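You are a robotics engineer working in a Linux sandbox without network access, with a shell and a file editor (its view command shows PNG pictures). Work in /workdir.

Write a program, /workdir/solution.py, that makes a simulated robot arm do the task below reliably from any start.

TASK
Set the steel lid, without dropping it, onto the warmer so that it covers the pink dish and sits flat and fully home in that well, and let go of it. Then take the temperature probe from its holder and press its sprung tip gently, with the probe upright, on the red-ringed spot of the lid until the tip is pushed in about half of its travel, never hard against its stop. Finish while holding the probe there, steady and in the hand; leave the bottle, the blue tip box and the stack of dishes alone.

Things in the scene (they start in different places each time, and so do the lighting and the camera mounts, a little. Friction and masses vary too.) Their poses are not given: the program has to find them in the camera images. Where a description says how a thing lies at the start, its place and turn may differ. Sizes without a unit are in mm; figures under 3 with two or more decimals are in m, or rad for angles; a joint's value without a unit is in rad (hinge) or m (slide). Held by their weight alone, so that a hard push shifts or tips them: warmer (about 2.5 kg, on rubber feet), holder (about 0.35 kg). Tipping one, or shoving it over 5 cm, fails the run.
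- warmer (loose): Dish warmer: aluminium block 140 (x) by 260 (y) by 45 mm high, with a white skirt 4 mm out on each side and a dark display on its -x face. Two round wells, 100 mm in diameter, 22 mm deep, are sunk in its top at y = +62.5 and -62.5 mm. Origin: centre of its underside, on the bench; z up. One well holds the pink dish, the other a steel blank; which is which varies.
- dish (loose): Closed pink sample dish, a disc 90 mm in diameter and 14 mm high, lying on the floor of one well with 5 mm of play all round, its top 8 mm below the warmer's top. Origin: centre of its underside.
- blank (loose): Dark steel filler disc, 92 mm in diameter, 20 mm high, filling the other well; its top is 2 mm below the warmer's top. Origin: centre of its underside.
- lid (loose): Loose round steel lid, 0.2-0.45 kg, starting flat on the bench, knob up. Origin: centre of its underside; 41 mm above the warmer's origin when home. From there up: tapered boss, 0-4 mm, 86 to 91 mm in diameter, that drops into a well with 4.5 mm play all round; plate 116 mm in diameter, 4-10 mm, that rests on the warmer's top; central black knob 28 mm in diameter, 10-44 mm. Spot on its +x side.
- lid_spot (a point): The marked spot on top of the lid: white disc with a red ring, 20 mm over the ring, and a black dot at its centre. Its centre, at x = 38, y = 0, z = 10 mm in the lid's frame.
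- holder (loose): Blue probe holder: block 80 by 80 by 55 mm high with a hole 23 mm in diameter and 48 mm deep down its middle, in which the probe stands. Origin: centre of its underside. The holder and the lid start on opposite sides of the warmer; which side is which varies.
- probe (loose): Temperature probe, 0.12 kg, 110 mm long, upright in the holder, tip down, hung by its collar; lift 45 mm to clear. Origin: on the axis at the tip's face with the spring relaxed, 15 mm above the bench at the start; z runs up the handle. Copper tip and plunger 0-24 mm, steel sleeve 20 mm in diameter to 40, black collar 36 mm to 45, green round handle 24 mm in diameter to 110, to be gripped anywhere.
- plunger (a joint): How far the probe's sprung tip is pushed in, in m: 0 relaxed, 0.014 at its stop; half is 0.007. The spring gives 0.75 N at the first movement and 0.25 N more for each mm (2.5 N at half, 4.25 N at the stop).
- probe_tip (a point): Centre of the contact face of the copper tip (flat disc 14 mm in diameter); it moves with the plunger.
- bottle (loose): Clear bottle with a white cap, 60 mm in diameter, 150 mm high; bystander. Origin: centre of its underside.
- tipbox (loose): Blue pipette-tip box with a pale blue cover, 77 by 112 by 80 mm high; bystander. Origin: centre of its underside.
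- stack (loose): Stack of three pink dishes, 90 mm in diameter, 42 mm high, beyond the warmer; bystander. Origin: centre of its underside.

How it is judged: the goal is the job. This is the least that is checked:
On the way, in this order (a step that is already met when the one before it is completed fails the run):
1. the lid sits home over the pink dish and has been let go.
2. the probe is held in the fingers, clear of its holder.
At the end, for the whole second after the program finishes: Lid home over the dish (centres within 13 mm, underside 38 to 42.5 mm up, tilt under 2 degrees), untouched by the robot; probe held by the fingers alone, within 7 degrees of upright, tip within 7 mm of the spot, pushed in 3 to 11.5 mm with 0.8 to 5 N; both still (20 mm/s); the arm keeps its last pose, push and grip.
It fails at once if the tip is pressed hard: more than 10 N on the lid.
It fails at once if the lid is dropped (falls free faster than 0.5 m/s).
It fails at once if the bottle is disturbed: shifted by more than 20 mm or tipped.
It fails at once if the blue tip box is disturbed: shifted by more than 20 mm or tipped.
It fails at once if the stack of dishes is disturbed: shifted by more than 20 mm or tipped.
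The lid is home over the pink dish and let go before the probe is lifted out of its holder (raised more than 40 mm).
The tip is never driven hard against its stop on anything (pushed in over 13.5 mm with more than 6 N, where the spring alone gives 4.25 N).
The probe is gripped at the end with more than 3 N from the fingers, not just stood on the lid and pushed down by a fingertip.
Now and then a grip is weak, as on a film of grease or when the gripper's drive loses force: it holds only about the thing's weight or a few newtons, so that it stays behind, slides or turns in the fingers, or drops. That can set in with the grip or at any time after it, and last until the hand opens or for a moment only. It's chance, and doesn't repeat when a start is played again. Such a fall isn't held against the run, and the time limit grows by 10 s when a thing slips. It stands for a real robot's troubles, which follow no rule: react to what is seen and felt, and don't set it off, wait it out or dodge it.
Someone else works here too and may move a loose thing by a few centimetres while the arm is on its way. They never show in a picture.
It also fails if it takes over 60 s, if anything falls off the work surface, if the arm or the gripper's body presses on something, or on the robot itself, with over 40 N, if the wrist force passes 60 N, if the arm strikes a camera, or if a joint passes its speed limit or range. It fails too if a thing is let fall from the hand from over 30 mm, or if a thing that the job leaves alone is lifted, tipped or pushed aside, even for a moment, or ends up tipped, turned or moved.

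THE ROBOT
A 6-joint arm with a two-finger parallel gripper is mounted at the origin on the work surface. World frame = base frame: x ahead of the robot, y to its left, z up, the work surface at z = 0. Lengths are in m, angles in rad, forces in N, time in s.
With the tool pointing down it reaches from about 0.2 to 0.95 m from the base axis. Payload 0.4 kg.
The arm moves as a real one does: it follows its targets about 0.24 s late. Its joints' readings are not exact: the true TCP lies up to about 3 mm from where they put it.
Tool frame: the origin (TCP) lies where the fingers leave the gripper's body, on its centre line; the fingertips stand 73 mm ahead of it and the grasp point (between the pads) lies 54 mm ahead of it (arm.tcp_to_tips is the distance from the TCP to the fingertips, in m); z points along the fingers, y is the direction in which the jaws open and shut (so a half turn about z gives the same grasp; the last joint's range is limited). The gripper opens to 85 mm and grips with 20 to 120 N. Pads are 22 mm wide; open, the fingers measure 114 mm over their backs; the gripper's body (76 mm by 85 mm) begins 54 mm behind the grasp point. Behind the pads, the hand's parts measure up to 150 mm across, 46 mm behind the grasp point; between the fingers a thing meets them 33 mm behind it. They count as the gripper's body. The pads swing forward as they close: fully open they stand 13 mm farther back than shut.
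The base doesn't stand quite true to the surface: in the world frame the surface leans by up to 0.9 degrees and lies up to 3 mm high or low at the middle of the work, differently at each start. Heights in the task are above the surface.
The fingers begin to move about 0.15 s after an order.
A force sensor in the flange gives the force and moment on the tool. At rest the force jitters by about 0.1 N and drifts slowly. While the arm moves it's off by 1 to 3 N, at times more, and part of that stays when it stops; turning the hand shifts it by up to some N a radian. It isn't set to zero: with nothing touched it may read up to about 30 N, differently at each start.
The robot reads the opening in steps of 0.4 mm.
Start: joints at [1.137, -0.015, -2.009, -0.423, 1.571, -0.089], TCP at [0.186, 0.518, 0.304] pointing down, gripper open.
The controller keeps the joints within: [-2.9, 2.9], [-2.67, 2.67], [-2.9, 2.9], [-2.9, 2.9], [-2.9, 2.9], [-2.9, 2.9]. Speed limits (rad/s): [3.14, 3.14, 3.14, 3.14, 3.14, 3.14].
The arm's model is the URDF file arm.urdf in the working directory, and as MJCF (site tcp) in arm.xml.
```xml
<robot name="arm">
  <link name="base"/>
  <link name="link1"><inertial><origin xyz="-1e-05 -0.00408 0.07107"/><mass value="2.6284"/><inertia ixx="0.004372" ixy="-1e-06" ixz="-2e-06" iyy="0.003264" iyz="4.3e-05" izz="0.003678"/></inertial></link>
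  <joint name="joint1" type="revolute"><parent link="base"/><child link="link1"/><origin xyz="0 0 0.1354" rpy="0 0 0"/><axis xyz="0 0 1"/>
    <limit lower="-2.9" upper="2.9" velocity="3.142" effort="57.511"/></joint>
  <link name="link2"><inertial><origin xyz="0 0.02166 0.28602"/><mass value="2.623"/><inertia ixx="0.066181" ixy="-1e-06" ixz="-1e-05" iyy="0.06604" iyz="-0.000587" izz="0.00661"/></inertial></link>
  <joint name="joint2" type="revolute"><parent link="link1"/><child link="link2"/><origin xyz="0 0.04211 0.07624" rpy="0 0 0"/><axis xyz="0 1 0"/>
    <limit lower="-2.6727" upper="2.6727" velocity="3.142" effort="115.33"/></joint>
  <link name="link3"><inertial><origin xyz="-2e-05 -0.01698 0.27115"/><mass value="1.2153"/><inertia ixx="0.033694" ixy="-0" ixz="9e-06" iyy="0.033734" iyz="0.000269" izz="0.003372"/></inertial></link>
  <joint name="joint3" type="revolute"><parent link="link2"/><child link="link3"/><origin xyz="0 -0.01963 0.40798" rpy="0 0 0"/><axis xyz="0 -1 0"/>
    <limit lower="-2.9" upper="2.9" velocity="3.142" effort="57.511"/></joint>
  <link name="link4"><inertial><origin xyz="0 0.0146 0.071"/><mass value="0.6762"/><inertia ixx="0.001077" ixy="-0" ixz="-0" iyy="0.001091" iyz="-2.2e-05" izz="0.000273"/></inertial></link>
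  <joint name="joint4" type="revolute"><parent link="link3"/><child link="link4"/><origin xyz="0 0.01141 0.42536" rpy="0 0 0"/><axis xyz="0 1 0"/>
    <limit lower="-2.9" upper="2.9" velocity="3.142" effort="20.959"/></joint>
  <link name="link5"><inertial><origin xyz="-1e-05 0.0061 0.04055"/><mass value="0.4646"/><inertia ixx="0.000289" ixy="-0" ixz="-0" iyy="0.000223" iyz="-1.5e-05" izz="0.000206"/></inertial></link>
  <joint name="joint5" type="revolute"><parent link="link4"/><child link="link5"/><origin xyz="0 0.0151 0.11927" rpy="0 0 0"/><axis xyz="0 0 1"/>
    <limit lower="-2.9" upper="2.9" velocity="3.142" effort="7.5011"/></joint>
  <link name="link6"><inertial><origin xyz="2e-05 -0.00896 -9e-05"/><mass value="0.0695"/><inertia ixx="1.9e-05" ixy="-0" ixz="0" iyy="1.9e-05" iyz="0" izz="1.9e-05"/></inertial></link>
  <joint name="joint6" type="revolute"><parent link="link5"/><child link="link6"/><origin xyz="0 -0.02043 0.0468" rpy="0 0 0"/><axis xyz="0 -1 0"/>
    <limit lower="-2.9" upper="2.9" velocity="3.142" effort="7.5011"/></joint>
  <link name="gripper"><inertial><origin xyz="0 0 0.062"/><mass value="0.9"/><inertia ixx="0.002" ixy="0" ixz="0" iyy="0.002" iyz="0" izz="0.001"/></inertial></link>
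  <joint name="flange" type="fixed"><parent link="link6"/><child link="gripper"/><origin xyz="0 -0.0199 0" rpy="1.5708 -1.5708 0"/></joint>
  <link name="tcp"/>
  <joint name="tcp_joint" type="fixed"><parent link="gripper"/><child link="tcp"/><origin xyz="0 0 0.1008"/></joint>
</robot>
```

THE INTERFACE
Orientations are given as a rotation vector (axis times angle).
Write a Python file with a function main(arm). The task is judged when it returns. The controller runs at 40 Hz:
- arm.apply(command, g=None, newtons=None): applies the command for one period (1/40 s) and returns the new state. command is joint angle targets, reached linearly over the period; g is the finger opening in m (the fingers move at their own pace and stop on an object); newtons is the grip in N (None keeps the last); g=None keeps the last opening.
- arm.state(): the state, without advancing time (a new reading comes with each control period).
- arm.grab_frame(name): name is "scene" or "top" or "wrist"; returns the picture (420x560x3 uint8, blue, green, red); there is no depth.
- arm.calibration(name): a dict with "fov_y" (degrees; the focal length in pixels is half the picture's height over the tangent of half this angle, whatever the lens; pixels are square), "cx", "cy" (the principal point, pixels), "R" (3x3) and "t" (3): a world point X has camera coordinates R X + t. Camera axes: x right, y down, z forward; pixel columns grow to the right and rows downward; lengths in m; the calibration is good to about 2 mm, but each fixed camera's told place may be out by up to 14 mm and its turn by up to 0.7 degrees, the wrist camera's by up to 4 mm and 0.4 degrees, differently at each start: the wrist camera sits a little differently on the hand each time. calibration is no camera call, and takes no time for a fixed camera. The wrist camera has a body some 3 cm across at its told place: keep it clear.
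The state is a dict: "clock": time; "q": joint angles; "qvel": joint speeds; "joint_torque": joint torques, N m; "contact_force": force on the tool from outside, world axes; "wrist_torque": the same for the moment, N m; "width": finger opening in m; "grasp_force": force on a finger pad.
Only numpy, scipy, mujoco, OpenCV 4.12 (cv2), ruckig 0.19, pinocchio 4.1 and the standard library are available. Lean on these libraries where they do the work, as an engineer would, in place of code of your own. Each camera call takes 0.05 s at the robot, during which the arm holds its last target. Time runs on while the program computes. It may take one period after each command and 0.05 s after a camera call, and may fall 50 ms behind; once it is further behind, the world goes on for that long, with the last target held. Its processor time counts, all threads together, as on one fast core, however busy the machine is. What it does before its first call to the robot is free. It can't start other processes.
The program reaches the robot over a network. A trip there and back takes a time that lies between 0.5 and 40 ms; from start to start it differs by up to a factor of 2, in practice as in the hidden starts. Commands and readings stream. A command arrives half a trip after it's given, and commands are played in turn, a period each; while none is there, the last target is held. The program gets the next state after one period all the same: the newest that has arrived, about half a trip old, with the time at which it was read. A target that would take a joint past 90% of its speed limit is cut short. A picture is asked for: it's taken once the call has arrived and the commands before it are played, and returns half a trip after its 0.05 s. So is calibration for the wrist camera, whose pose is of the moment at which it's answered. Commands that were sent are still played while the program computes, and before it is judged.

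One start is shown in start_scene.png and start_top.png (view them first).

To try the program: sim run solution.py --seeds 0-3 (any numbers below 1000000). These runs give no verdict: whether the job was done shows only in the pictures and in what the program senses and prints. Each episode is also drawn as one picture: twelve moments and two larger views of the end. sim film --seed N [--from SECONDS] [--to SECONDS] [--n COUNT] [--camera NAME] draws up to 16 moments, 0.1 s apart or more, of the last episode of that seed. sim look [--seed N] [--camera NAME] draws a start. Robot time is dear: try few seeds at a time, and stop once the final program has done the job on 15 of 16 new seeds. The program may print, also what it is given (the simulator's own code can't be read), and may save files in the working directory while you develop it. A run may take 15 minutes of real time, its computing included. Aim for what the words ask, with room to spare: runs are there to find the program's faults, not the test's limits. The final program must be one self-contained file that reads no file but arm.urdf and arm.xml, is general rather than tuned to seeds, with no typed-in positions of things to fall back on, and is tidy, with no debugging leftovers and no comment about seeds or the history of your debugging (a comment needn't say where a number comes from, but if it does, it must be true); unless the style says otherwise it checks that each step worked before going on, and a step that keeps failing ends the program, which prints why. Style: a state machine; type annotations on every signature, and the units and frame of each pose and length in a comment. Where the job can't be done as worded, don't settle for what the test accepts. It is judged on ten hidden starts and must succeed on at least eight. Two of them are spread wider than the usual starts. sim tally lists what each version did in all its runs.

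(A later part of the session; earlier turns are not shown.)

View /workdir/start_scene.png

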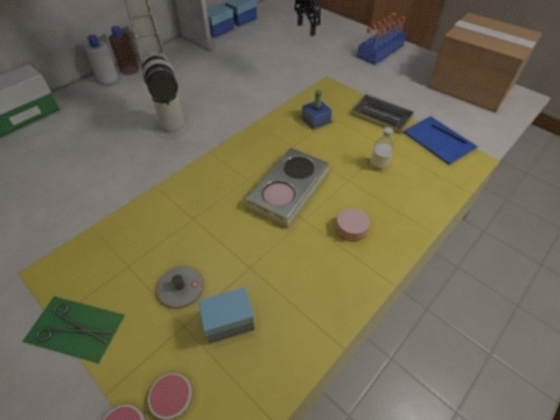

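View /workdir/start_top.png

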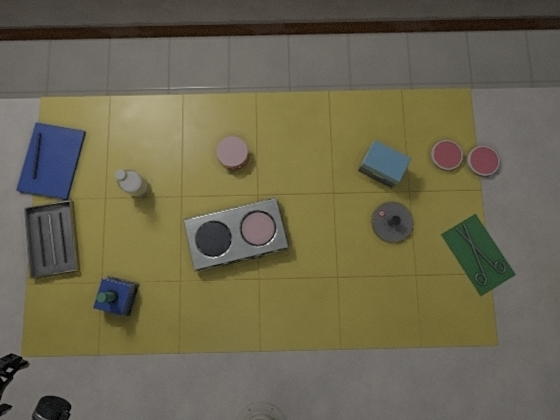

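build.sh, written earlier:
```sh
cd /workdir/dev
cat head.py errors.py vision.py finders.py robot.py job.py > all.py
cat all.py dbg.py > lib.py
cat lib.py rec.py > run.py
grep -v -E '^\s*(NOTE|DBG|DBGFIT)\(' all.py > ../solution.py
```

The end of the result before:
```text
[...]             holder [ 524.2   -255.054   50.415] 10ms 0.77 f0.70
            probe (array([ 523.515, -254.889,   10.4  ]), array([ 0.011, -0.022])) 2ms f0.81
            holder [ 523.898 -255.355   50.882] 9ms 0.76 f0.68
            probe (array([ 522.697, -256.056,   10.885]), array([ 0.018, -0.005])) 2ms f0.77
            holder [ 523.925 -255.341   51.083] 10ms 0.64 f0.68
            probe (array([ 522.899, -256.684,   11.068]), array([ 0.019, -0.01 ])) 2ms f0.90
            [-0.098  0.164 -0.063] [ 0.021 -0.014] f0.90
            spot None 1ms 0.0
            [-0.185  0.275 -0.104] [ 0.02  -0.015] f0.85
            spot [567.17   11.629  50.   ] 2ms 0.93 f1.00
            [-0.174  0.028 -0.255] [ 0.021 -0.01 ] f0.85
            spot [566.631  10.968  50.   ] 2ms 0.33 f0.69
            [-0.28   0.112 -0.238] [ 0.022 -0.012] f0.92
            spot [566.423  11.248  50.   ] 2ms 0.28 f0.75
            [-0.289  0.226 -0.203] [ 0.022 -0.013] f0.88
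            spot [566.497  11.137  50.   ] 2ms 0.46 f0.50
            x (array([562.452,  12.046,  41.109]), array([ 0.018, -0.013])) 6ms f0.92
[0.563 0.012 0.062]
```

```bash
cd /workdir; python - <<'E'
import re
p='dev/finders.py'; s=open(p).read()
s=s.replace("""                           arc(HANDLE_RADIUS, side + np.pi, 1.4, 24) + PROBE_LENGTH * UP], axis=1)""","""                           arc(HANDLE_RADIUS, side + np.pi, 1.4, 24) + HANDLE_SHOULDER * UP], axis=1)""")
open(p,'w').write(s)
p='dev/head.py'; s=open(p).read()
s=s.replace("BOTTLE_TOP,","HANDLE_SHOULDER = 0.1085                        # where the chamfer of the handle's top begins\nBOTTLE_TOP,",1)
open(p,'w').write(s)
E
sh dev/build.sh; sim run dev/run.py --seeds 7,9,25
```

```text
seed 7: ran (41.34 s, 0.07 s of it while the program computed)
  peaks (forces smoothed over 0.04 s; joint_speed as a share of its limit): {'wrist_N': 9.34, 'joint_speed': 0.45}
  printed:
      0.0 s  SURVEY
                Layout(lid=array([ 0.534, -0.212,  0.   ]), well=array([0.562, 0.188, 0.045]), blank=array([0.542, 0.064, 0.045]), holder=array([0.402, 0.224, 0.055]), bottle=array([ 0.694, -0.328,  0.15 ]), tipbox=array([0.658, 0.36 , 0.08 ])) 0.74 0.83 0.94 0.78 0.86 0.94
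      0.0 s  FIND_LID
                lid [ 532.406 -210.428   -1.997] [ 0.004 -0.003] 0.56 f0.98 f0.23
      3.0 s  GRASP_LID
                lid [ 531.975 -210.967   -2.409] [ 0.005 -0.005] 0.51 f0.94 f0.09
                held lid [ 0.4    0.483 -0.252] 68.92733573913574 0.02628 f0.92
      7.1 s  CARRY_LID
                held lid [ 0.09  -0.294  0.141] 68.96778702735901 0.02628 f0.62 f0.58 f0.36 f0.39
                well [562. 188.  45.] [560.5 192.5  45. ] [559.562 193.203  50.542] 0.52 f0.61
                blank [543.225  68.297  47.348] 0.12597059404560998 0.43 f0.56
      9.6 s  SEAT_LID
                blank [542.491  66.693  45.961] 0.37 f0.44
                touch True [ 1.413  0.514 -2.032] 
     12.6 s  CHECK_LID
                blank [542.472  68.325  45.947] 0.9 f0.97
                lid [561.127 194.731  45.103] [-0.003 -0.002] 0.54 f0.19 f0.53 f0.36 f0.27 f0.30
                off [ 1.566  1.527 -5.439] 
                spot [568.648 232.153  54.51 ] 0.038170791757749886 0.94 f1.00
     14.6 s  FIND_PROBE
                holder [405.462 228.722  61.338] [ 0.555 -0.855 -0.03 ] [-0.026 -0.011] 0.83 f0.91 f0.69
     15.9 s  GRASP_PROBE
                holder [406.9   228.338  63.34 ] [-1.816 -1.116  0.015] [ 0.012 -0.   ] 0.8 f0.62 f0.85
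                hold [ -2.375  -0.417 141.349] [ 0.039 -0.003] f0.98
                slip (array([ -0.267,  -0.243, -27.841]), array([0.032, 0.004])) 6.888516694307327 0.0234 f0.90
             no firm grip on the probe
     21.1 s  FIND_PROBE
                holder [406.145 229.244  62.693] [ 0.074 -0.403 -0.048] [-0.026 -0.017] 0.81 f0.93 f0.81
     22.9 s  GRASP_PROBE
                holder [407.243 228.731  63.83 ] [-2.151 -0.767  0.02 ] [0.012 0.001] 0.8 f0.62 f0.88
                hold [ -2.378  -0.309 141.333] [ 0.042 -0.005] f0.92
                slip (array([ 2.684,  0.044, -0.964]), array([0.011, 0.002])) 23.572798669338226 0.0234 f0.90
     26.5 s  AIM_PROBE
                slip (array([15.755,  1.025, 14.16 ]), array([-0.196, -0.02 ])) 23.57197254896164 0.0234 f0.60
                spot [568.638 231.388  54.51 ] 0.97 f1.00
     28.6 s  PRESS
                slip (array([-4.598,  0.937,  0.747]), array([ 0.059, -0.013])) 23.579586446285248 0.0234 f0.60
                spot [568.08  231.194  54.51 ] 0.96 f0.91
                slip (array([-18.363,  -2.062,  -3.427]), array([0.224, 0.034])) 68.89811754226685 0.022680000000000002 f0.69
             the probe slips in the fingers
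     32.4 s  REGRIP_PROBE
                hold [ -0.319  -0.591 140.896] [-0.029  0.01 ] f0.75
     36.5 s  PRESS
                slip (array([ 1.413, -0.154,  1.159]), array([-0.018,  0.006])) 68.4539544582367 0.022680000000000002 f0.71
                spot [568.348 231.107  54.51 ] 0.23 f0.72
                slip (array([ 0.113, -0.133,  0.085]), array([-0.003,  0.002])) 68.61516237258911 0.022680000000000002 f0.75
                depth 6.577154240342262 10.06227147380208 
    Done: the lid is home and the probe is pressed on its spot.
    LOG 274.888
seed 9: ran (27.03 s, 0.07 s of it while the program computed)
  peaks (forces smoothed over 0.04 s; joint_speed as a share of its limit): {'wrist_N': 6.42, 'joint_speed': 0.49}; upsets: ['lid was moved 22 mm at 2.4 s']
  printed:
      0.0 s  SURVEY
                Layout(lid=array([ 0.534, -0.396,  0.   ]), well=array([ 0.654, -0.12 ,  0.045]), blank=array([0.638, 0.004, 0.045]), holder=array([0.462, 0.364, 0.055]), bottle=array([ 0.686, -0.276,  0.15 ]), tipbox=array([0.698, 0.308, 0.08 ])) 0.78 0.77 1.0 0.67 0.8 0.98
      0.0 s  FIND_LID
                lid [ 506.255 -413.629    0.878] [0.006 0.002] 0.16 f0.98 f0.28
      3.0 s  GRASP_LID
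                lid [ 505.252 -413.969    1.359] [0.008 0.004] 0.4 f0.94 f0.11
                held lid [-1.307 -2.461 -1.018] 69.05665040016174 0.02628 f0.91
      7.0 s  CARRY_LID
                held lid [-0.217 -0.212 -0.425] 69.09986972808838 0.02628 f0.62 f0.36 f0.52 f0.33
                well [ 654. -120.   45.] [ 642.  -127.5   45. ] [ 643.079 -126.126   46.932] 0.33 f0.58
                blank [625.235  -2.401  46.008] 0.12500430218800904 0.44 f0.99
      8.7 s  SEAT_LID
                blank [625.237  -2.468  45.535] 0.62 f0.94
                touch True [ 1.242 -0.127 -4.251] 
     11.8 s  CHECK_LID
                blank [625.617  -1.884  46.422] 0.58 f0.93
                lid [ 645.568 -125.18    38.524] [ 0.007 -0.   ] 0.37 f0.17 f0.88
                off [ 2.489  0.945 -8.409] 
                spot [ 633.422 -162.037   48.682] 0.038806513585277355 0.65 f1.00
     13.8 s  FIND_PROBE
                holder [441.45  352.651  45.781] [ 0.253 -1.868  0.011] [-0.008  0.008] 0.6 f0.84 f0.60
     15.7 s  GRASP_PROBE
                holder [441.442 352.989  47.891] [ 0.397 -1.119  0.006] [-0.011  0.01 ] 0.62 f0.84 f0.94
                hold [  1.952   3.652 141.435] [-0.044 -0.004] f0.92
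                slip (array([0.516, 0.447, 0.029]), array([-0.049, -0.002])) 68.48272204399109 0.022680000000000002 f0.90
     19.4 s  AIM_PROBE
                slip (array([-1.008,  0.466,  0.184]), array([ 0.011, -0.006])) 68.55903267860413 0.022680000000000002 f0.88
                spot [ 633.258 -161.547   48.682] 0.77 f1.00
     22.1 s  PRESS
                slip (array([ 0.213, -0.372, -0.075]), array([-0.003,  0.003])) 68.55156183242798 0.022680000000000002 f0.85
                spot [ 632.014 -162.167   48.682] 0.3 f0.66
                slip (array([ 0.388,  0.351, -0.013]), array([-0.005, -0.001])) 68.55806350708008 0.022680000000000002 f0.85
                depth 6.727670164183443 5.256273439822504 
    Done: the lid is home and the probe is pressed on its spot.
    LOG 274.888
seed 25: ran (27.42 s, 0.07 s of it while the program computed)
  peaks (forces smoothed over 0.04 s; joint_speed as a share of its limit): {'wrist_N': 7.99, 'joint_speed': 0.47}
  printed:
      0.0 s  SURVEY
                Layout(lid=array([ 0.582, -0.408,  0.   ]), well=array([0.57 , 0.028, 0.045]), blank=array([ 0.562, -0.096,  0.045]), holder=array([0.534, 0.272, 0.055]), bottle=array([0.69 , 0.296, 0.15 ]), tipbox=array([ 0.682, -0.3  ,  0.08 ])) 0.35 0.62 1.0 0.25 0.77 0.85
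      0.0 s  FIND_LID
                lid [ 588.387 -405.091    1.283] [0.006 0.002] 0.55 f0.98 f0.25
      3.1 s  GRASP_LID
                lid [ 587.415 -406.897    0.89 ] [0.008 0.003] 0.44 f0.94 f0.08
                held lid [-2.062  0.924 -0.844] 68.87766122817993 0.02628 f0.91
      7.2 s  CARRY_LID
                held lid [ 0.021  0.146 -0.007] 68.961843252182 0.02628 f0.66 f0.56 f0.33 f0.27
                well [570.  28.  45.] [577.5  37.   45. ] [579.24   37.27   46.386] 0.51 f0.50
                blank [571.847 -87.709  45.781] 0.1251978624351306 0.47 f0.61
     10.3 s  SEAT_LID
                blank [571.958 -88.098  45.716] 0.41 f0.60
                touch True [ 1.345 -0.038 -2.584] 
     13.4 s  CHECK_LID
                blank [571.679 -87.403  44.11 ] 0.9 f1.00
                lid [580.657  38.456  37.866] [ 0.008 -0.002] 0.54 f0.20 f0.66 f0.39 f0.34 f0.39
                off [ 1.417  1.186 -8.52 ] 
                spot [615.5    54.455  49.802] 0.03834114792070758 0.97 f1.00
     15.4 s  FIND_PROBE
                holder [544.573 284.527  51.462] [ 0.032 -1.351  0.004] [-0.01   0.009] 0.84 f1.00 f0.54
     16.9 s  GRASP_PROBE
                holder [543.595 284.532  52.288] [ 0.249 -1.287 -0.019] [-0.008 -0.01 ] 0.77 f0.89 f0.83
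                hold [ -0.679  -1.104 141.338] [-0.001 -0.001] f0.90
                slip (array([-0.017, -0.206, -0.055]), array([-0.   ,  0.004])) 68.46023797988892 0.022680000000000002 f0.88
     20.4 s  AIM_PROBE
                slip (array([ 0.014, -0.299,  0.018]), array([-0.001,  0.008])) 68.58337640762329 0.022680000000000002 f0.88
                spot [615.135  53.955  49.802] 0.95 f1.00
     22.5 s  PRESS
                slip (array([0.213, 0.299, 0.001]), array([-0.004,  0.004])) 68.58305811882019 0.022680000000000002 f0.90
                spot [614.737  53.542  49.802] 0.29 f0.62
                slip (array([-0.029, -0.238,  0.062]), array([-0.004,  0.007])) 68.5913622379303 0.022680000000000002 f0.92
                depth 6.674379319146599 3.8952965718349004 
    Done: the lid is home and the probe is pressed on its spot.
    LOG 274.888
seed 7 drawn, picture: /workdir/pics/film_5_7.png
seed 9 drawn, picture: /workdir/pics/film_5_9.png
seed 25 drawn, picture: /workdir/pics/film_5_25.png
3 run
```

```bash
cd /workdir; sed -i "s/tag='%.3f'%r.C\['top'\]\['cx'\]/tag='%04d'%(zlib.crc32(r.F[0][1].tobytes())%10000)/" dev/rec.py; sim film --seed 7 --from 24 --to 41 --n 16 --camera wrist
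```

View /workdir/pics/film_5_7.png

```text
picture: /workdir/pics/part_0_7.png
```

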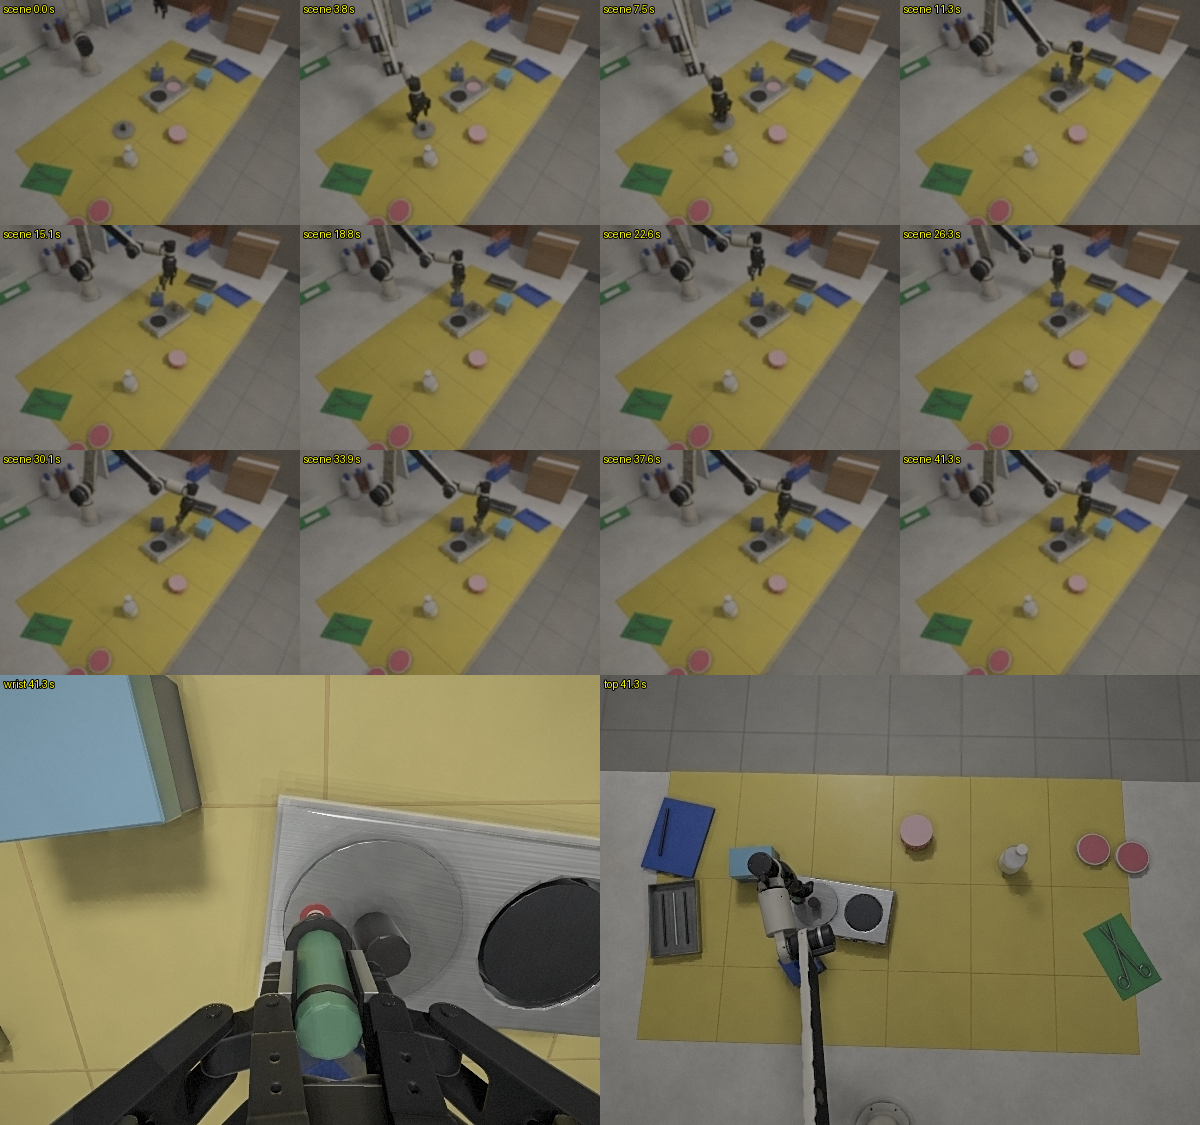

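View /workdir/pics/part_0_7.png

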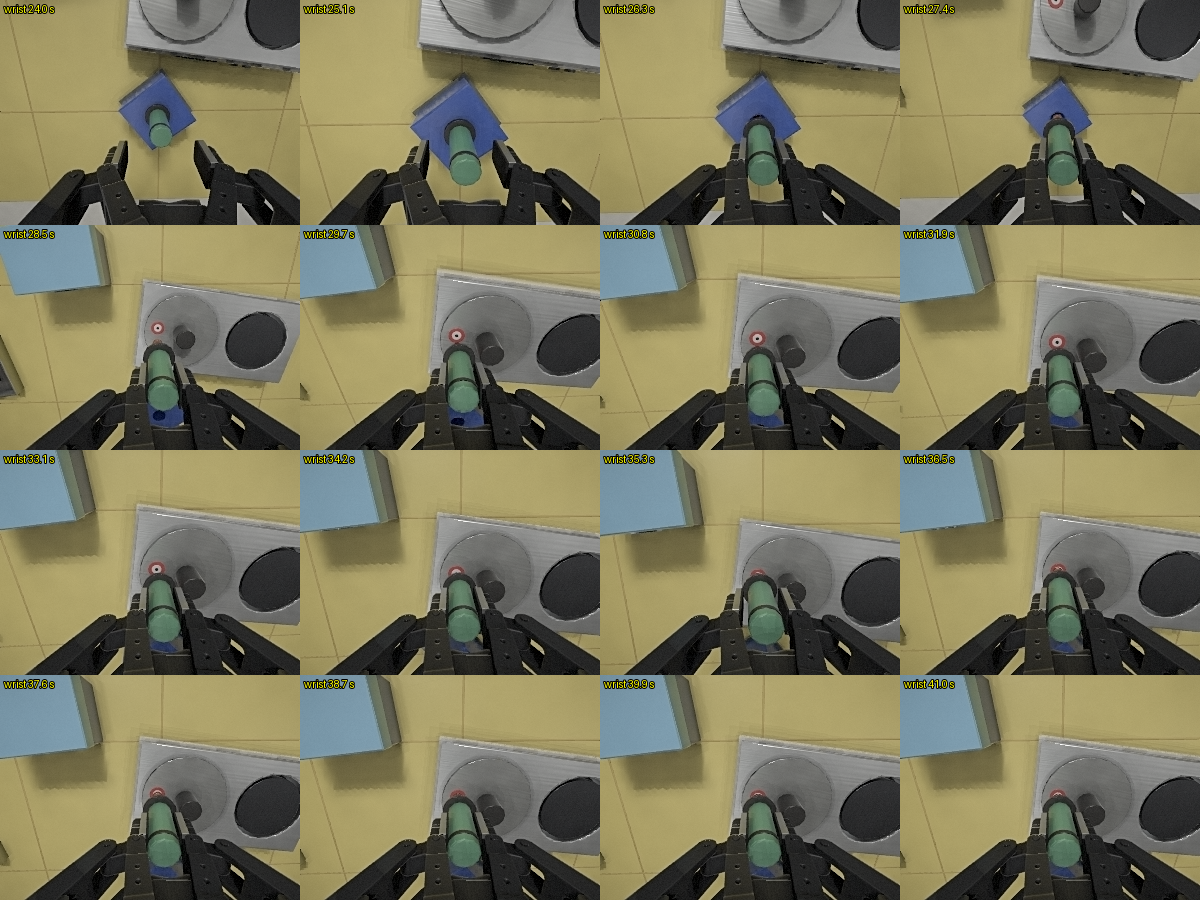

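```bash
cd /workdir; python dev/plot.py 274.888 22 28; python dev/sheet.py 274.888 1 17 4; cp dev/logs/274.888.pkl dev/logs/s25.pkl
```

View /workdir/dev/m1.png

View /workdir/dev/m0.png

```text
21
```

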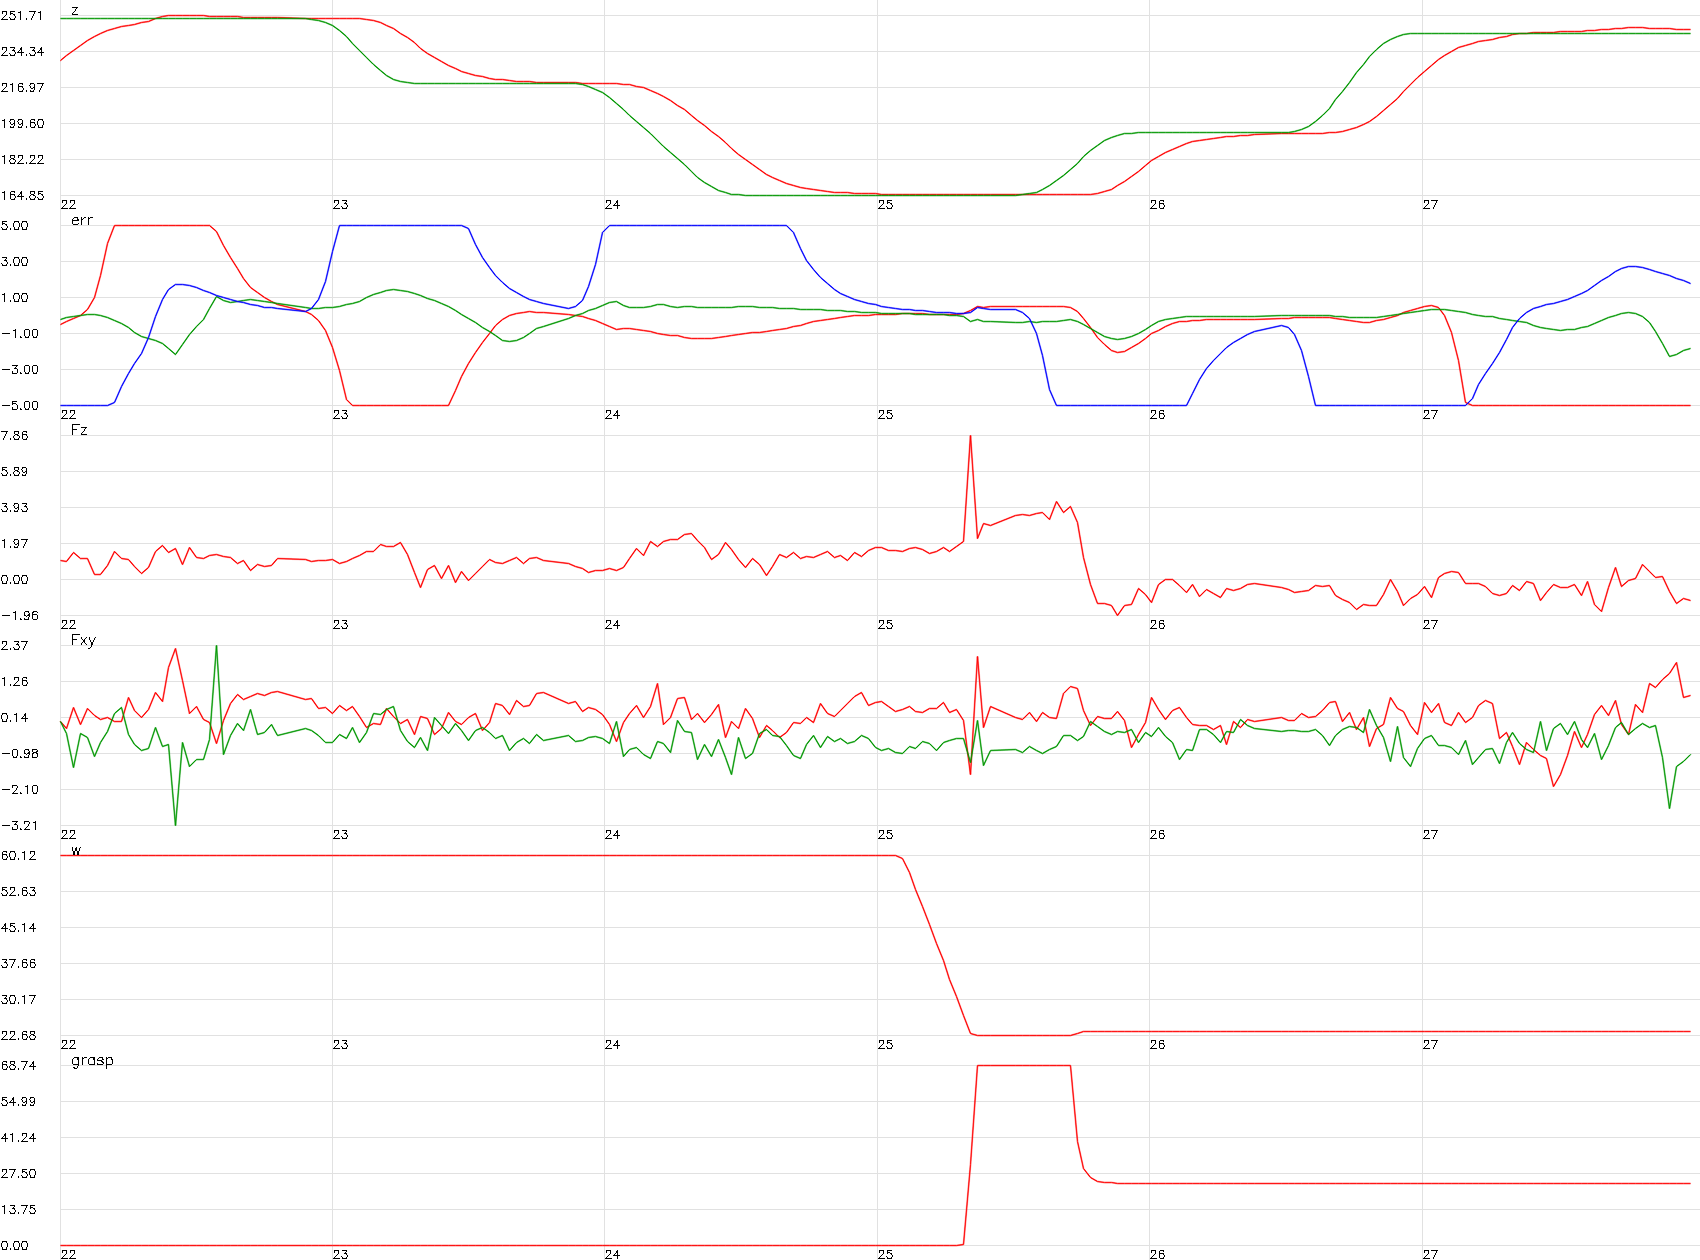

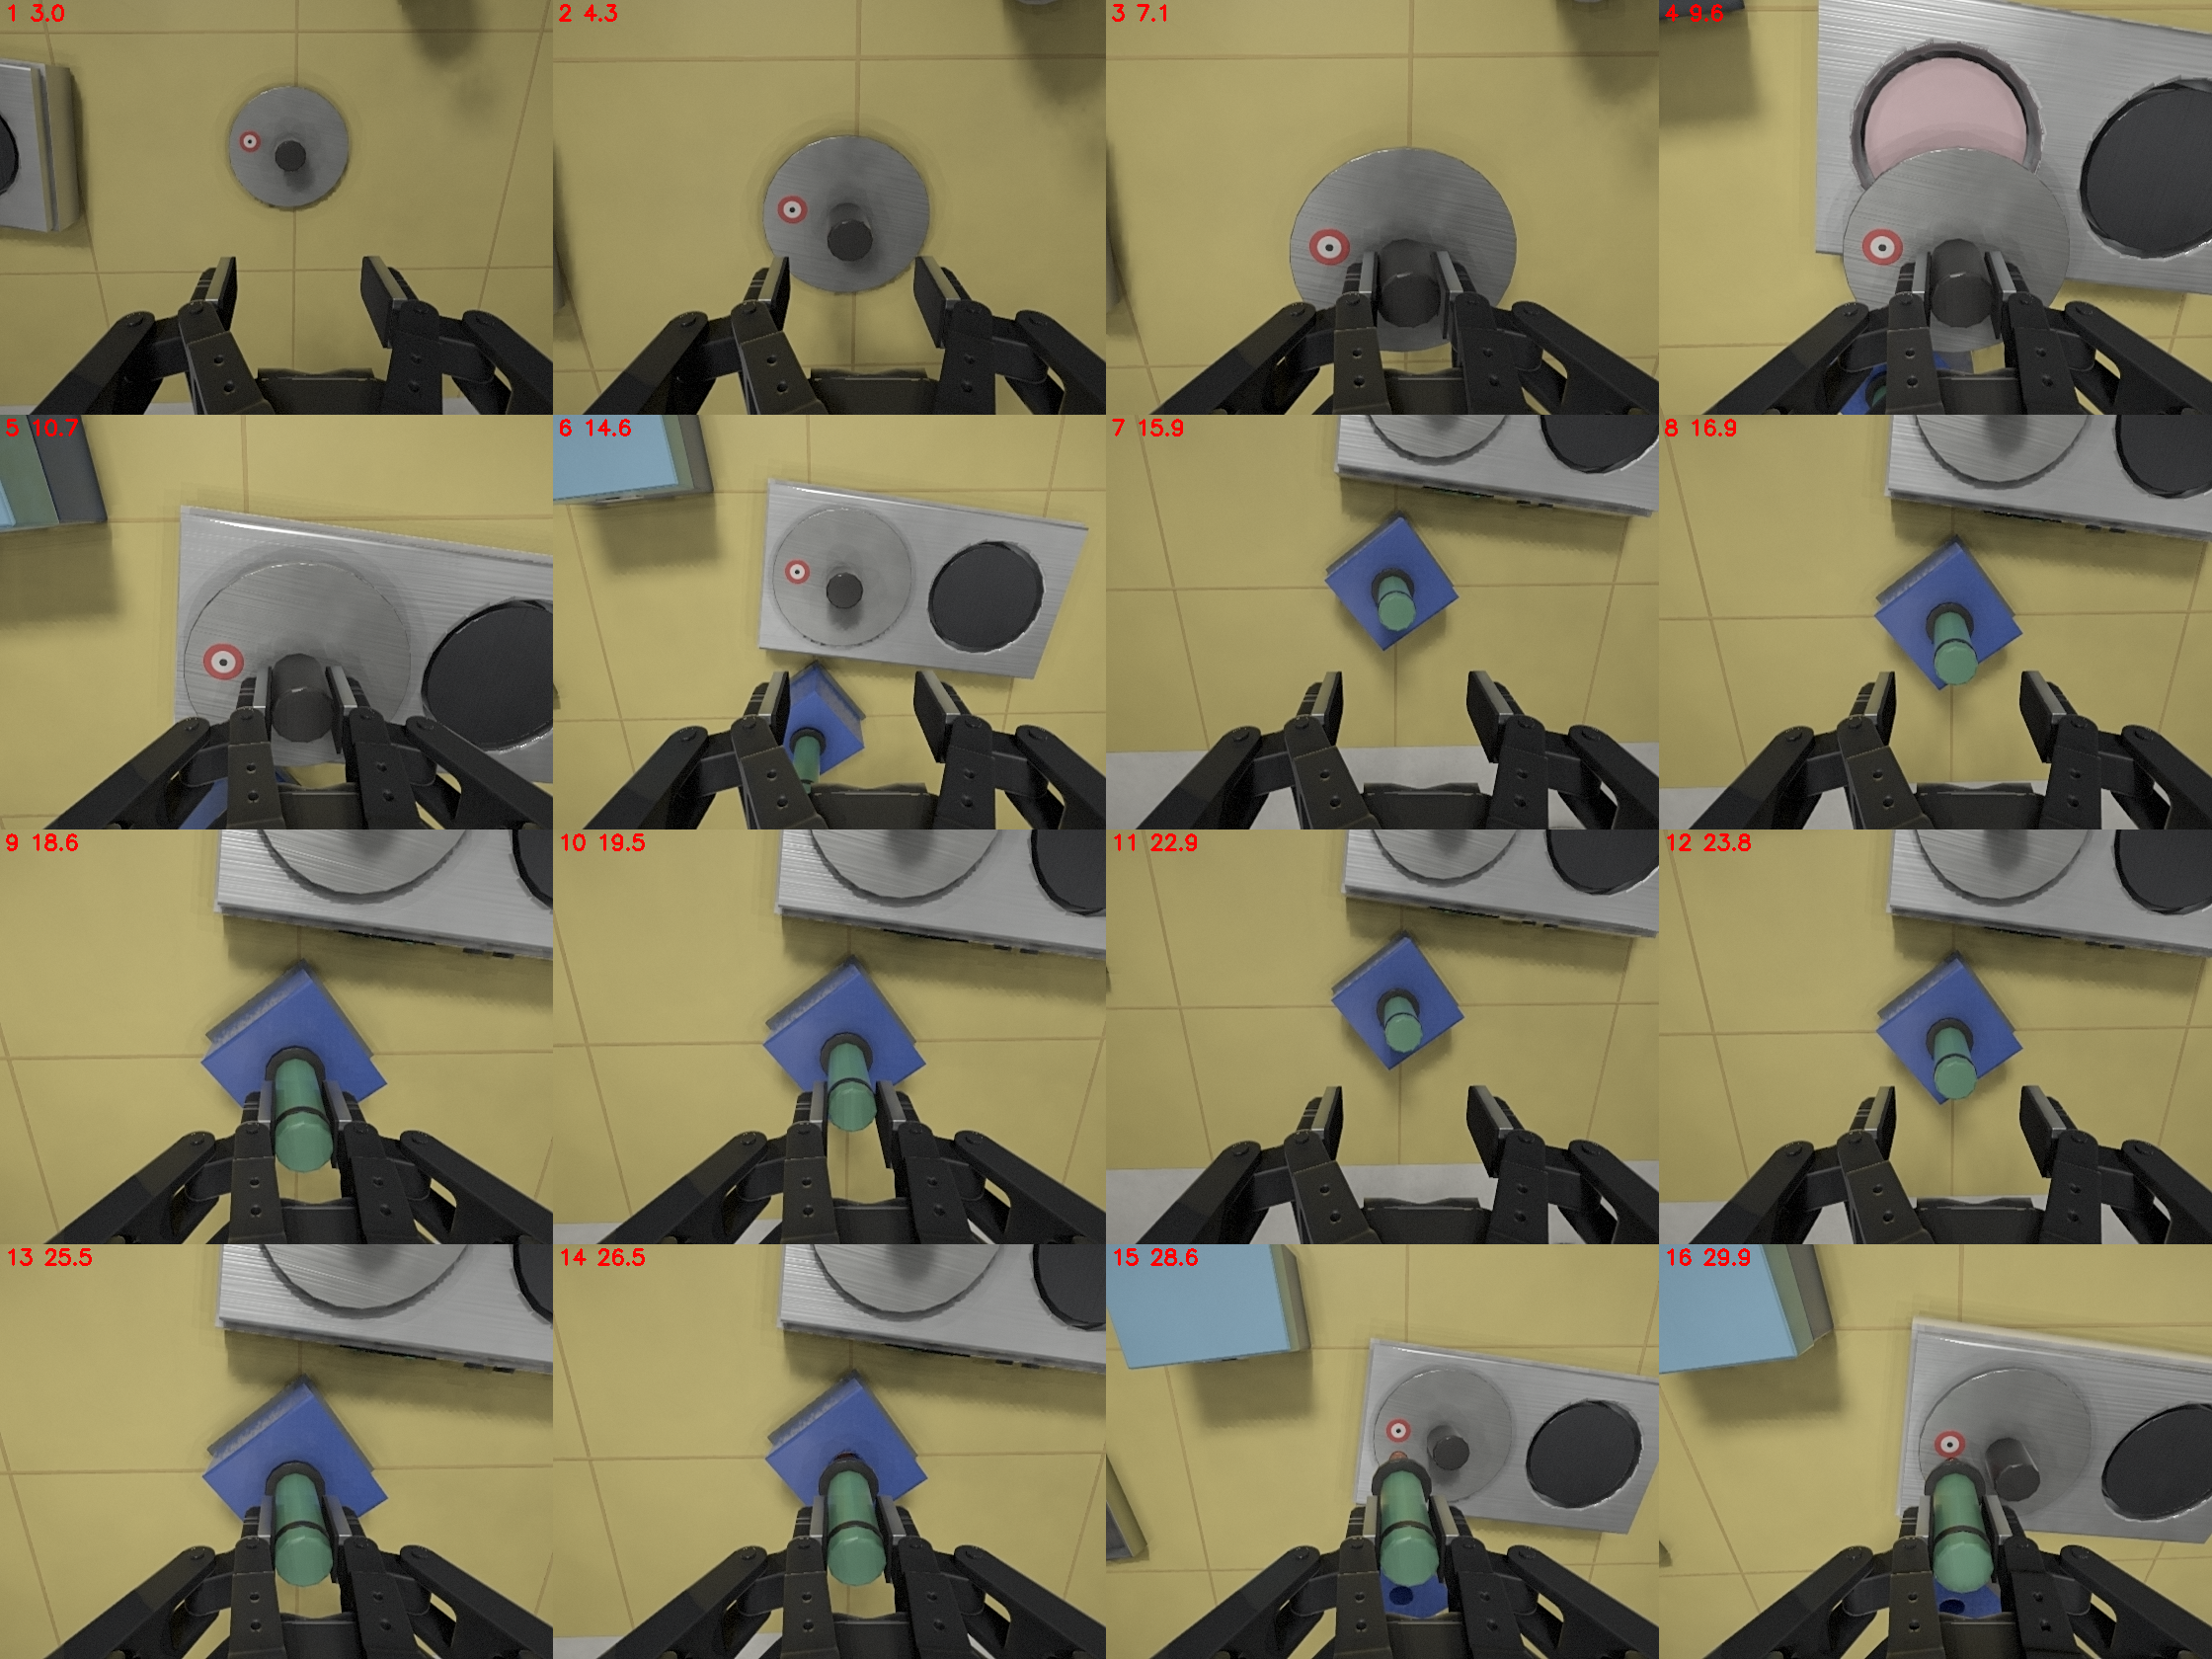

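```bash
cd /workdir; mv dev/logs/s25.pkl dev/logs/s7.pkl; rm dev/logs/274.888.pkl; python - <<'E'
def sub(p,*pairs):
    s=open(p).read()
    for a,b in pairs:
        assert a in s,(p,a); s=s.replace(a,b)
    open(p,'w').write(s)
sub('dev/vision.py',
('''class View:
    """A white''','''# A tone turns blue-green-red values into a level that is higher inside an outline than outside.
Tone = Callable[[Array], Array]


def darkness(bgr: Array) -> Array:
    return -bgr[..., 1]


def redness(bgr: Array) -> Array:
    return bgr[..., 2] - bgr[..., 1]


def blueness(bgr: Array) -> Array:
    return bgr[..., 0] - 0.7 * bgr[..., 2]


def greenness(bgr: Array) -> Array:
    return np.maximum(bgr[..., 1] - np.maximum(bgr[..., 2], 0.9 * bgr[..., 0]), 0.0)


def greyness(bgr: Array) -> Array:
    return bgr.min(axis=-1) - bgr.max(axis=-1)


class View:
    """A white'''),
('''        smooth = cv2.GaussianBlur(picture.astype(np.float32), (0, 0), 0.7)
        self.features = cv2.transform(cv2.log(smooth + 12), mix)
        sparse = self.features[::6, ::6].reshape(-1, 3)
        neutral = (sparse[:, 0] > 4.4) & (abs(sparse[:, 1]) < 0.12) & (abs(sparse[:, 2]) < 0.18)
        if neutral.sum() > 100:
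            self.features[..., 1:] -= np.median(sparse[neutral, 1:], axis=0)
''','''        self.bgr = cv2.GaussianBlur(picture.astype(np.float32), (0, 0), 0.7)
        sparse = self.bgr[::6, ::6].reshape(-1, 3)
        neutral = sparse[(sparse[:, 1] > 70) & (-greyness(sparse) < 0.2 * sparse[:, 1])]
        if len(neutral) > 100:
            self.bgr *= np.median(neutral[:, 1:2] / neutral, axis=0)
        self.features = cv2.transform(cv2.log(self.bgr + 12), mix)                  # see Colours
'''),
('''"""Features at an array (rows, columns, 2) of pixels; the border repeats outward."""
        return cv2.remap(self.features,''','''"""Colours at an array (rows, columns, 2) of pixels; the border repeats outward."""
        return cv2.remap(self.bgr,'''),
('''                contrast: tuple[float, float, float], reach: float = 6.0,
                signed: bool = True) -> tuple[Array, float]:
    """Fit the par''','''                tone: Tone | None, reach: float = 6.0) -> tuple[Array, float]:
    """Fit the par'''),
('''`contrast` weighs the
    features' change from inside to outside. Returns the parameters and the share of the outline
    that lies on an edge.''','''An edge is a drop of
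    `tone` outward or, without one, any change. Returns the parameters and the share of the
    outline that lies on an edge.'''),
('''        change = (profile[:, 6:] - profile[:, :-6]) * np.array(contrast)
        edge = change.sum(axis=2) if signed else np.linalg.norm(change, axis=2)
''','''        inner, outer = profile[:, :-6], profile[:, 6:]
        if tone is None:
            edge = 0.4 * abs((inner - outer)[..., 1]) - greyness(inner - outer)
        else:
            edge = tone(inner) - tone(outer)
'''),
('edge.max(axis=1) > 0.04','edge.max(axis=1) > 3'),
('''              contrast: tuple[float, float, float], reach: float = 6.0,
              signed: bool = True) -> tuple[Array, float]:''','''              tone: Tone, reach: float) -> tuple[Array, float]:'''),
('spread, contrast, reach, signed)','spread, tone, reach)'))
sub('dev/finders.py',
('contrast: tuple[float, float, float], keep','tone: Tone, keep'),
('have the most `contrast` across them','have the largest drop of `tone` across them'),
('''    change = (view.sample(pixels + outward) - view.sample(pixels - outward)) @ np.array(contrast)
    return [candidates[k] for k in np.argsort(-np.clip(change, -0.3, 0.3).mean(axis=1))[:keep]]''',
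'''    drop = tone(view.sample(pixels - outward)) - tone(view.sample(pixels + outward))
    return [candidates[k] for k in np.argsort(-np.clip(drop, -30, 30).mean(axis=1))[:keep]]'''),
('0.004, (1, 0, 0), 5.0','0.004, darkness, 5.0'),('1e-5, (0, -1, 0), 3.0','1e-5, redness, 3.0'),
('(0.5, 1, 1), 7.0, False','None, 7.0'),('leaning, (0, 0, 1), 3','leaning, greyness, 3'),
('''np.full(3, 0.005),
                                      (0.5, 1, 1), 8.0, False)''','''np.full(3, 0.005), None, 8.0)'''),
('    contrast = (-0.7, 0.0, 1.0)\n',''),('starts, contrast)','starts, blueness)'),('0.1]), contrast)','0.1]), blueness)'),
('''    start = likeliest(view, outline, starts, (0, 1, 0))[0]
    values, support = fit_outline(view, outline, start, spread, (0, 1, 0), 5.0)
''','''    start = likeliest(view, outline, starts, greenness)[0]
    values, support = fit_outline(view, outline, start, spread, greenness, 5.0)
'''),
('''    blue = seen.blue * (1 - seen.pale_blue)
    score = (plan.mean(blue, 0.022, 0.042) - plan.mean(blue, 0.056, 0.070)
             - 0.5 * plan.mean(seen.blue, 0.0, 0.014))
''','''    blue = seen.blue * (1 - seen.pale_blue)
    score = (plan.mean(blue, 0.022, 0.042) - plan.mean(blue, 0.056, 0.070)
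             - 0.5 * plan.mean(blue, 0.0, 0.014))
'''))
sub('dev/vision.py',('ramp(self.yellow - self.red / 2, -0.10, -0.25)','ramp(self.yellow - self.red / 2, -0.06, -0.18)'))
E
sh dev/build.sh; python dev/t2.py
cat > dev/ld.py <<'E'
import sys,pickle,time; sys.path.insert(0,'dev')
from lib import *; from plot import fk; from sheet import sheet
cv2.setNumThreads(1)
class Log:
    def __init__(s,tag):
        s.L=L=pickle.load(open(f'dev/logs/{tag}.pkl','rb')); n,c,st=[w for w in L['W'] if w[0]=='wrist'][0]; s.c=c
        s.mount=Pose(*fk(st['q'])).inverse()@Pose(c['t'],c['R']).inverse(); s.ims=[]
    def V(s,i):
        t=Pose(*fk(s.L['F'][i][2]['q'])); w=(t@s.mount).inverse(); s.i=i; FITS.clear(); return View(s.L['F'][i][1],s.c,w.rot,w.p),t
    def show(s,x0=140,y0=60,w=300,k=2,last=None):
        im=cv2.resize(s.L['F'][s.i][1],None,fx=k,fy=k,interpolation=cv2.INTER_CUBIC)
        for P,_ in (FITS if last is None else [max(FITS,key=lambda f:f[1])]):
            for u in P: cv2.circle(im,tuple(np.round(u*k+(k-1)/2).astype(int)),1,(0,0,255),-1)
        s.ims.append(im[y0*k:(y0+w)*k,x0*k:(x0+w)*k])
def T(n,f):
    t=time.time(); r=f(); NOTE(n,(r.p*1e3,r.rot[:2,2]) if isinstance(r,Pose) else None if r is None else r*1e3,'%.0fms'%((time.time()-t)*1e3)); return r
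E
cat > dev/t3.py <<'E'
from ld import *
G=Log('s7');V=G.V
for i in (1,2): T('lid',lambda:locate_lid(V(i)[0],np.array([.53,-.21,0]),.11))
T('lid',lambda:locate_lid(V(6)[0],np.array([.56,.19,0.04]),.08)); G.show(last=1)
for i in (3,4,5): v,t=V(i); T('held',lambda:locate_held_lid(v,t.p-[0,0,.09]))
v,t=V(4); r=T('dish',lambda:seek_dish(Plan(v,np.array([.56,.19,0]),(.12,.12),.0015))); T('rim',lambda:locate_rim(v,r,.3)); G.show(y0=0)
for i in (4,5,6): T('blank',lambda:locate_blank(V(i)[0],np.array([.54,.07,.045])))
for i in (7,8,11,12,13):
    v,t=V(i); h=T('holder',lambda:locate_holder(v,np.array([.40,.22,.055]))); p=T('probe',lambda:locate_probe(v,Pose(h-[0,0,.04],np.eye(3)),.087,False))
    if i in(7,8,13): G.show(200,90+(i==13)*50,200,3)
ih=t.inverse()@p
for i in (10,14,15,16,17):
    v,t=V(i); e=t@ih; p=locate_probe(v,e,.09,True); NOTE((p.p-e.p)*1e3,(e.inverse()@p).rot[:2,2]);
G.show(200,180,200,3)
sheet(G.ims,3,'dev/m0.png')
E
python dev/t3.py
```

View /workdir/dev/m0.png

```text
0.058237552642822266 [0.34 0.54 0.93 0.31 0.74 0.68] [19 54  6 25 15 13] [0.71 0.73 0.97 0.75 0.81 0.9 ]
            lid (array([ 532.869, -210.683,   -1.061]), array([-0.001, -0.004])) 20ms 0.55 f0.91 f0.25
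            lid (array([ 532.444, -211.13 ,   -1.384]), array([ 0.009, -0.004])) 16ms 0.51 f0.86 f0.05
            lid (array([561.128, 194.938,  47.167]), array([ 0.002, -0.003])) 40ms 0.54 f0.17 f0.62 f0.36 f0.36 f0.36
            held [ 532.4   -210.079   62.081] 3ms f0.89
            held [504.764 187.728  62.38 ] 10ms f0.66 f0.69 f0.69 f0.34
            held [559.771 193.779  59.847] 10ms f0.66 f0.62 f0.61 f0.25
            dish [561.5 193.   45. ] 6ms 0.52
            rim [559.528 193.212  50.609] 1ms f0.65
            blank [543.211  68.8    47.953] 10ms 0.42 f0.58
            blank [543.214  67.374  46.674] 8ms 0.37 f0.47
            blank [542.703  68.946  47.261] 8ms 0.89 f0.97
            holder [405.049 228.443  61.121] 8ms 0.83 f0.96
            probe (array([402.33 , 227.281,  21.16 ]), array([ 0.027, -0.002])) 2ms f0.83
            holder [406.042 228.448  61.932] 9ms 0.8 f0.82
            probe (array([403.604, 227.114,  21.963]), array([ 0.022, -0.002])) 2ms f0.81
            holder [405.357 228.505  61.133] 9ms 0.81 f0.96
            probe (array([402.975, 227.522,  21.165]), array([0.02 , 0.002])) 2ms f0.85
            holder [405.618 228.42   61.537] 9ms 0.8 f0.80
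            probe (array([403.079, 227.62 ,  21.574]), array([0.022, 0.003])) 2ms f0.79
            holder [405.069 227.401  58.318] 9ms 0.66 f0.54
            probe (array([402.619, 227.974,  18.337]), array([0.01 , 0.001])) 2ms f0.98
            [ -0.851   0.046 -28.122] [ 0.004 -0.   ] f0.96
            [ 2.192 -0.813 -0.693] [-0.024  0.007] f0.98
            [ 2.004 -0.139 -0.992] [-0.022 -0.001] f1.00
            [ 2.381 -0.27   2.194] [-0.022  0.003] f1.00
            [-3.452  0.053  7.725] [0.055 0.002] f0.98
```

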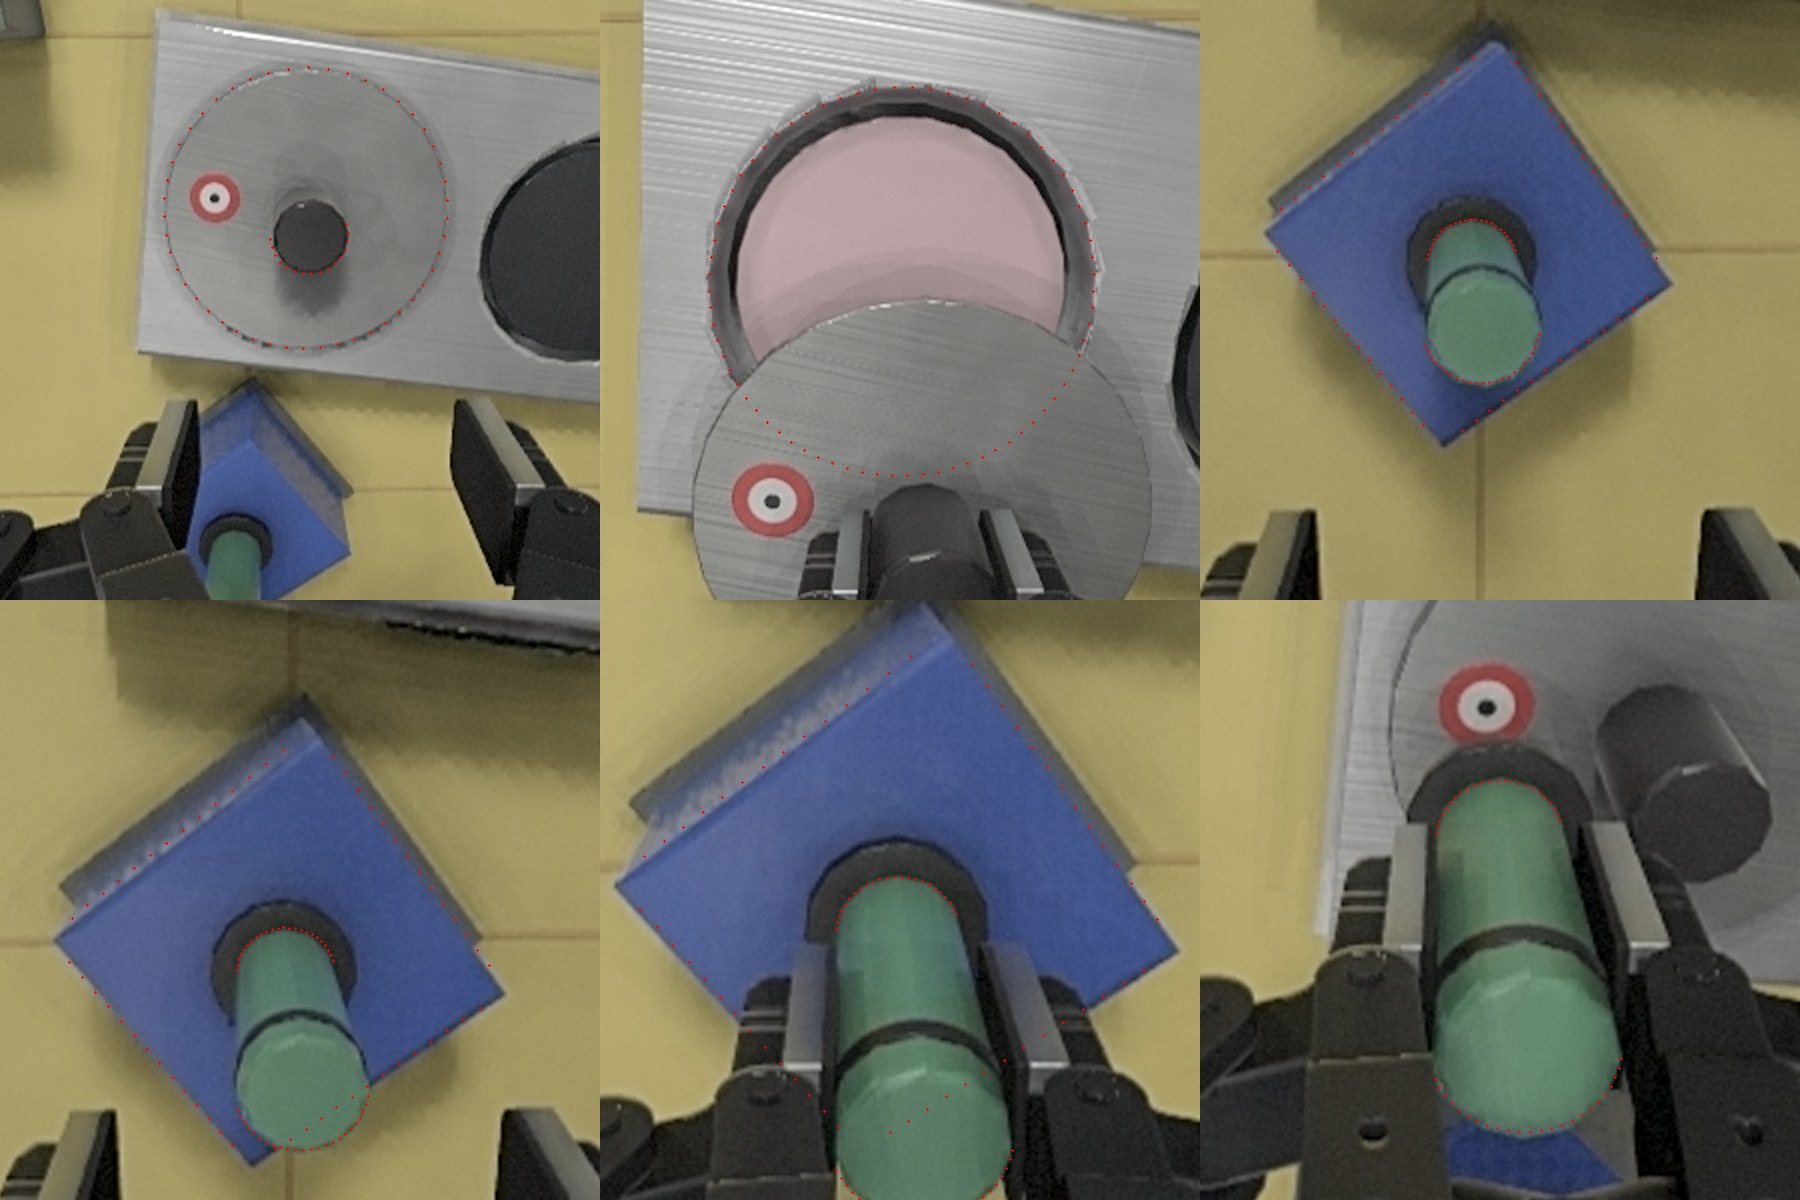

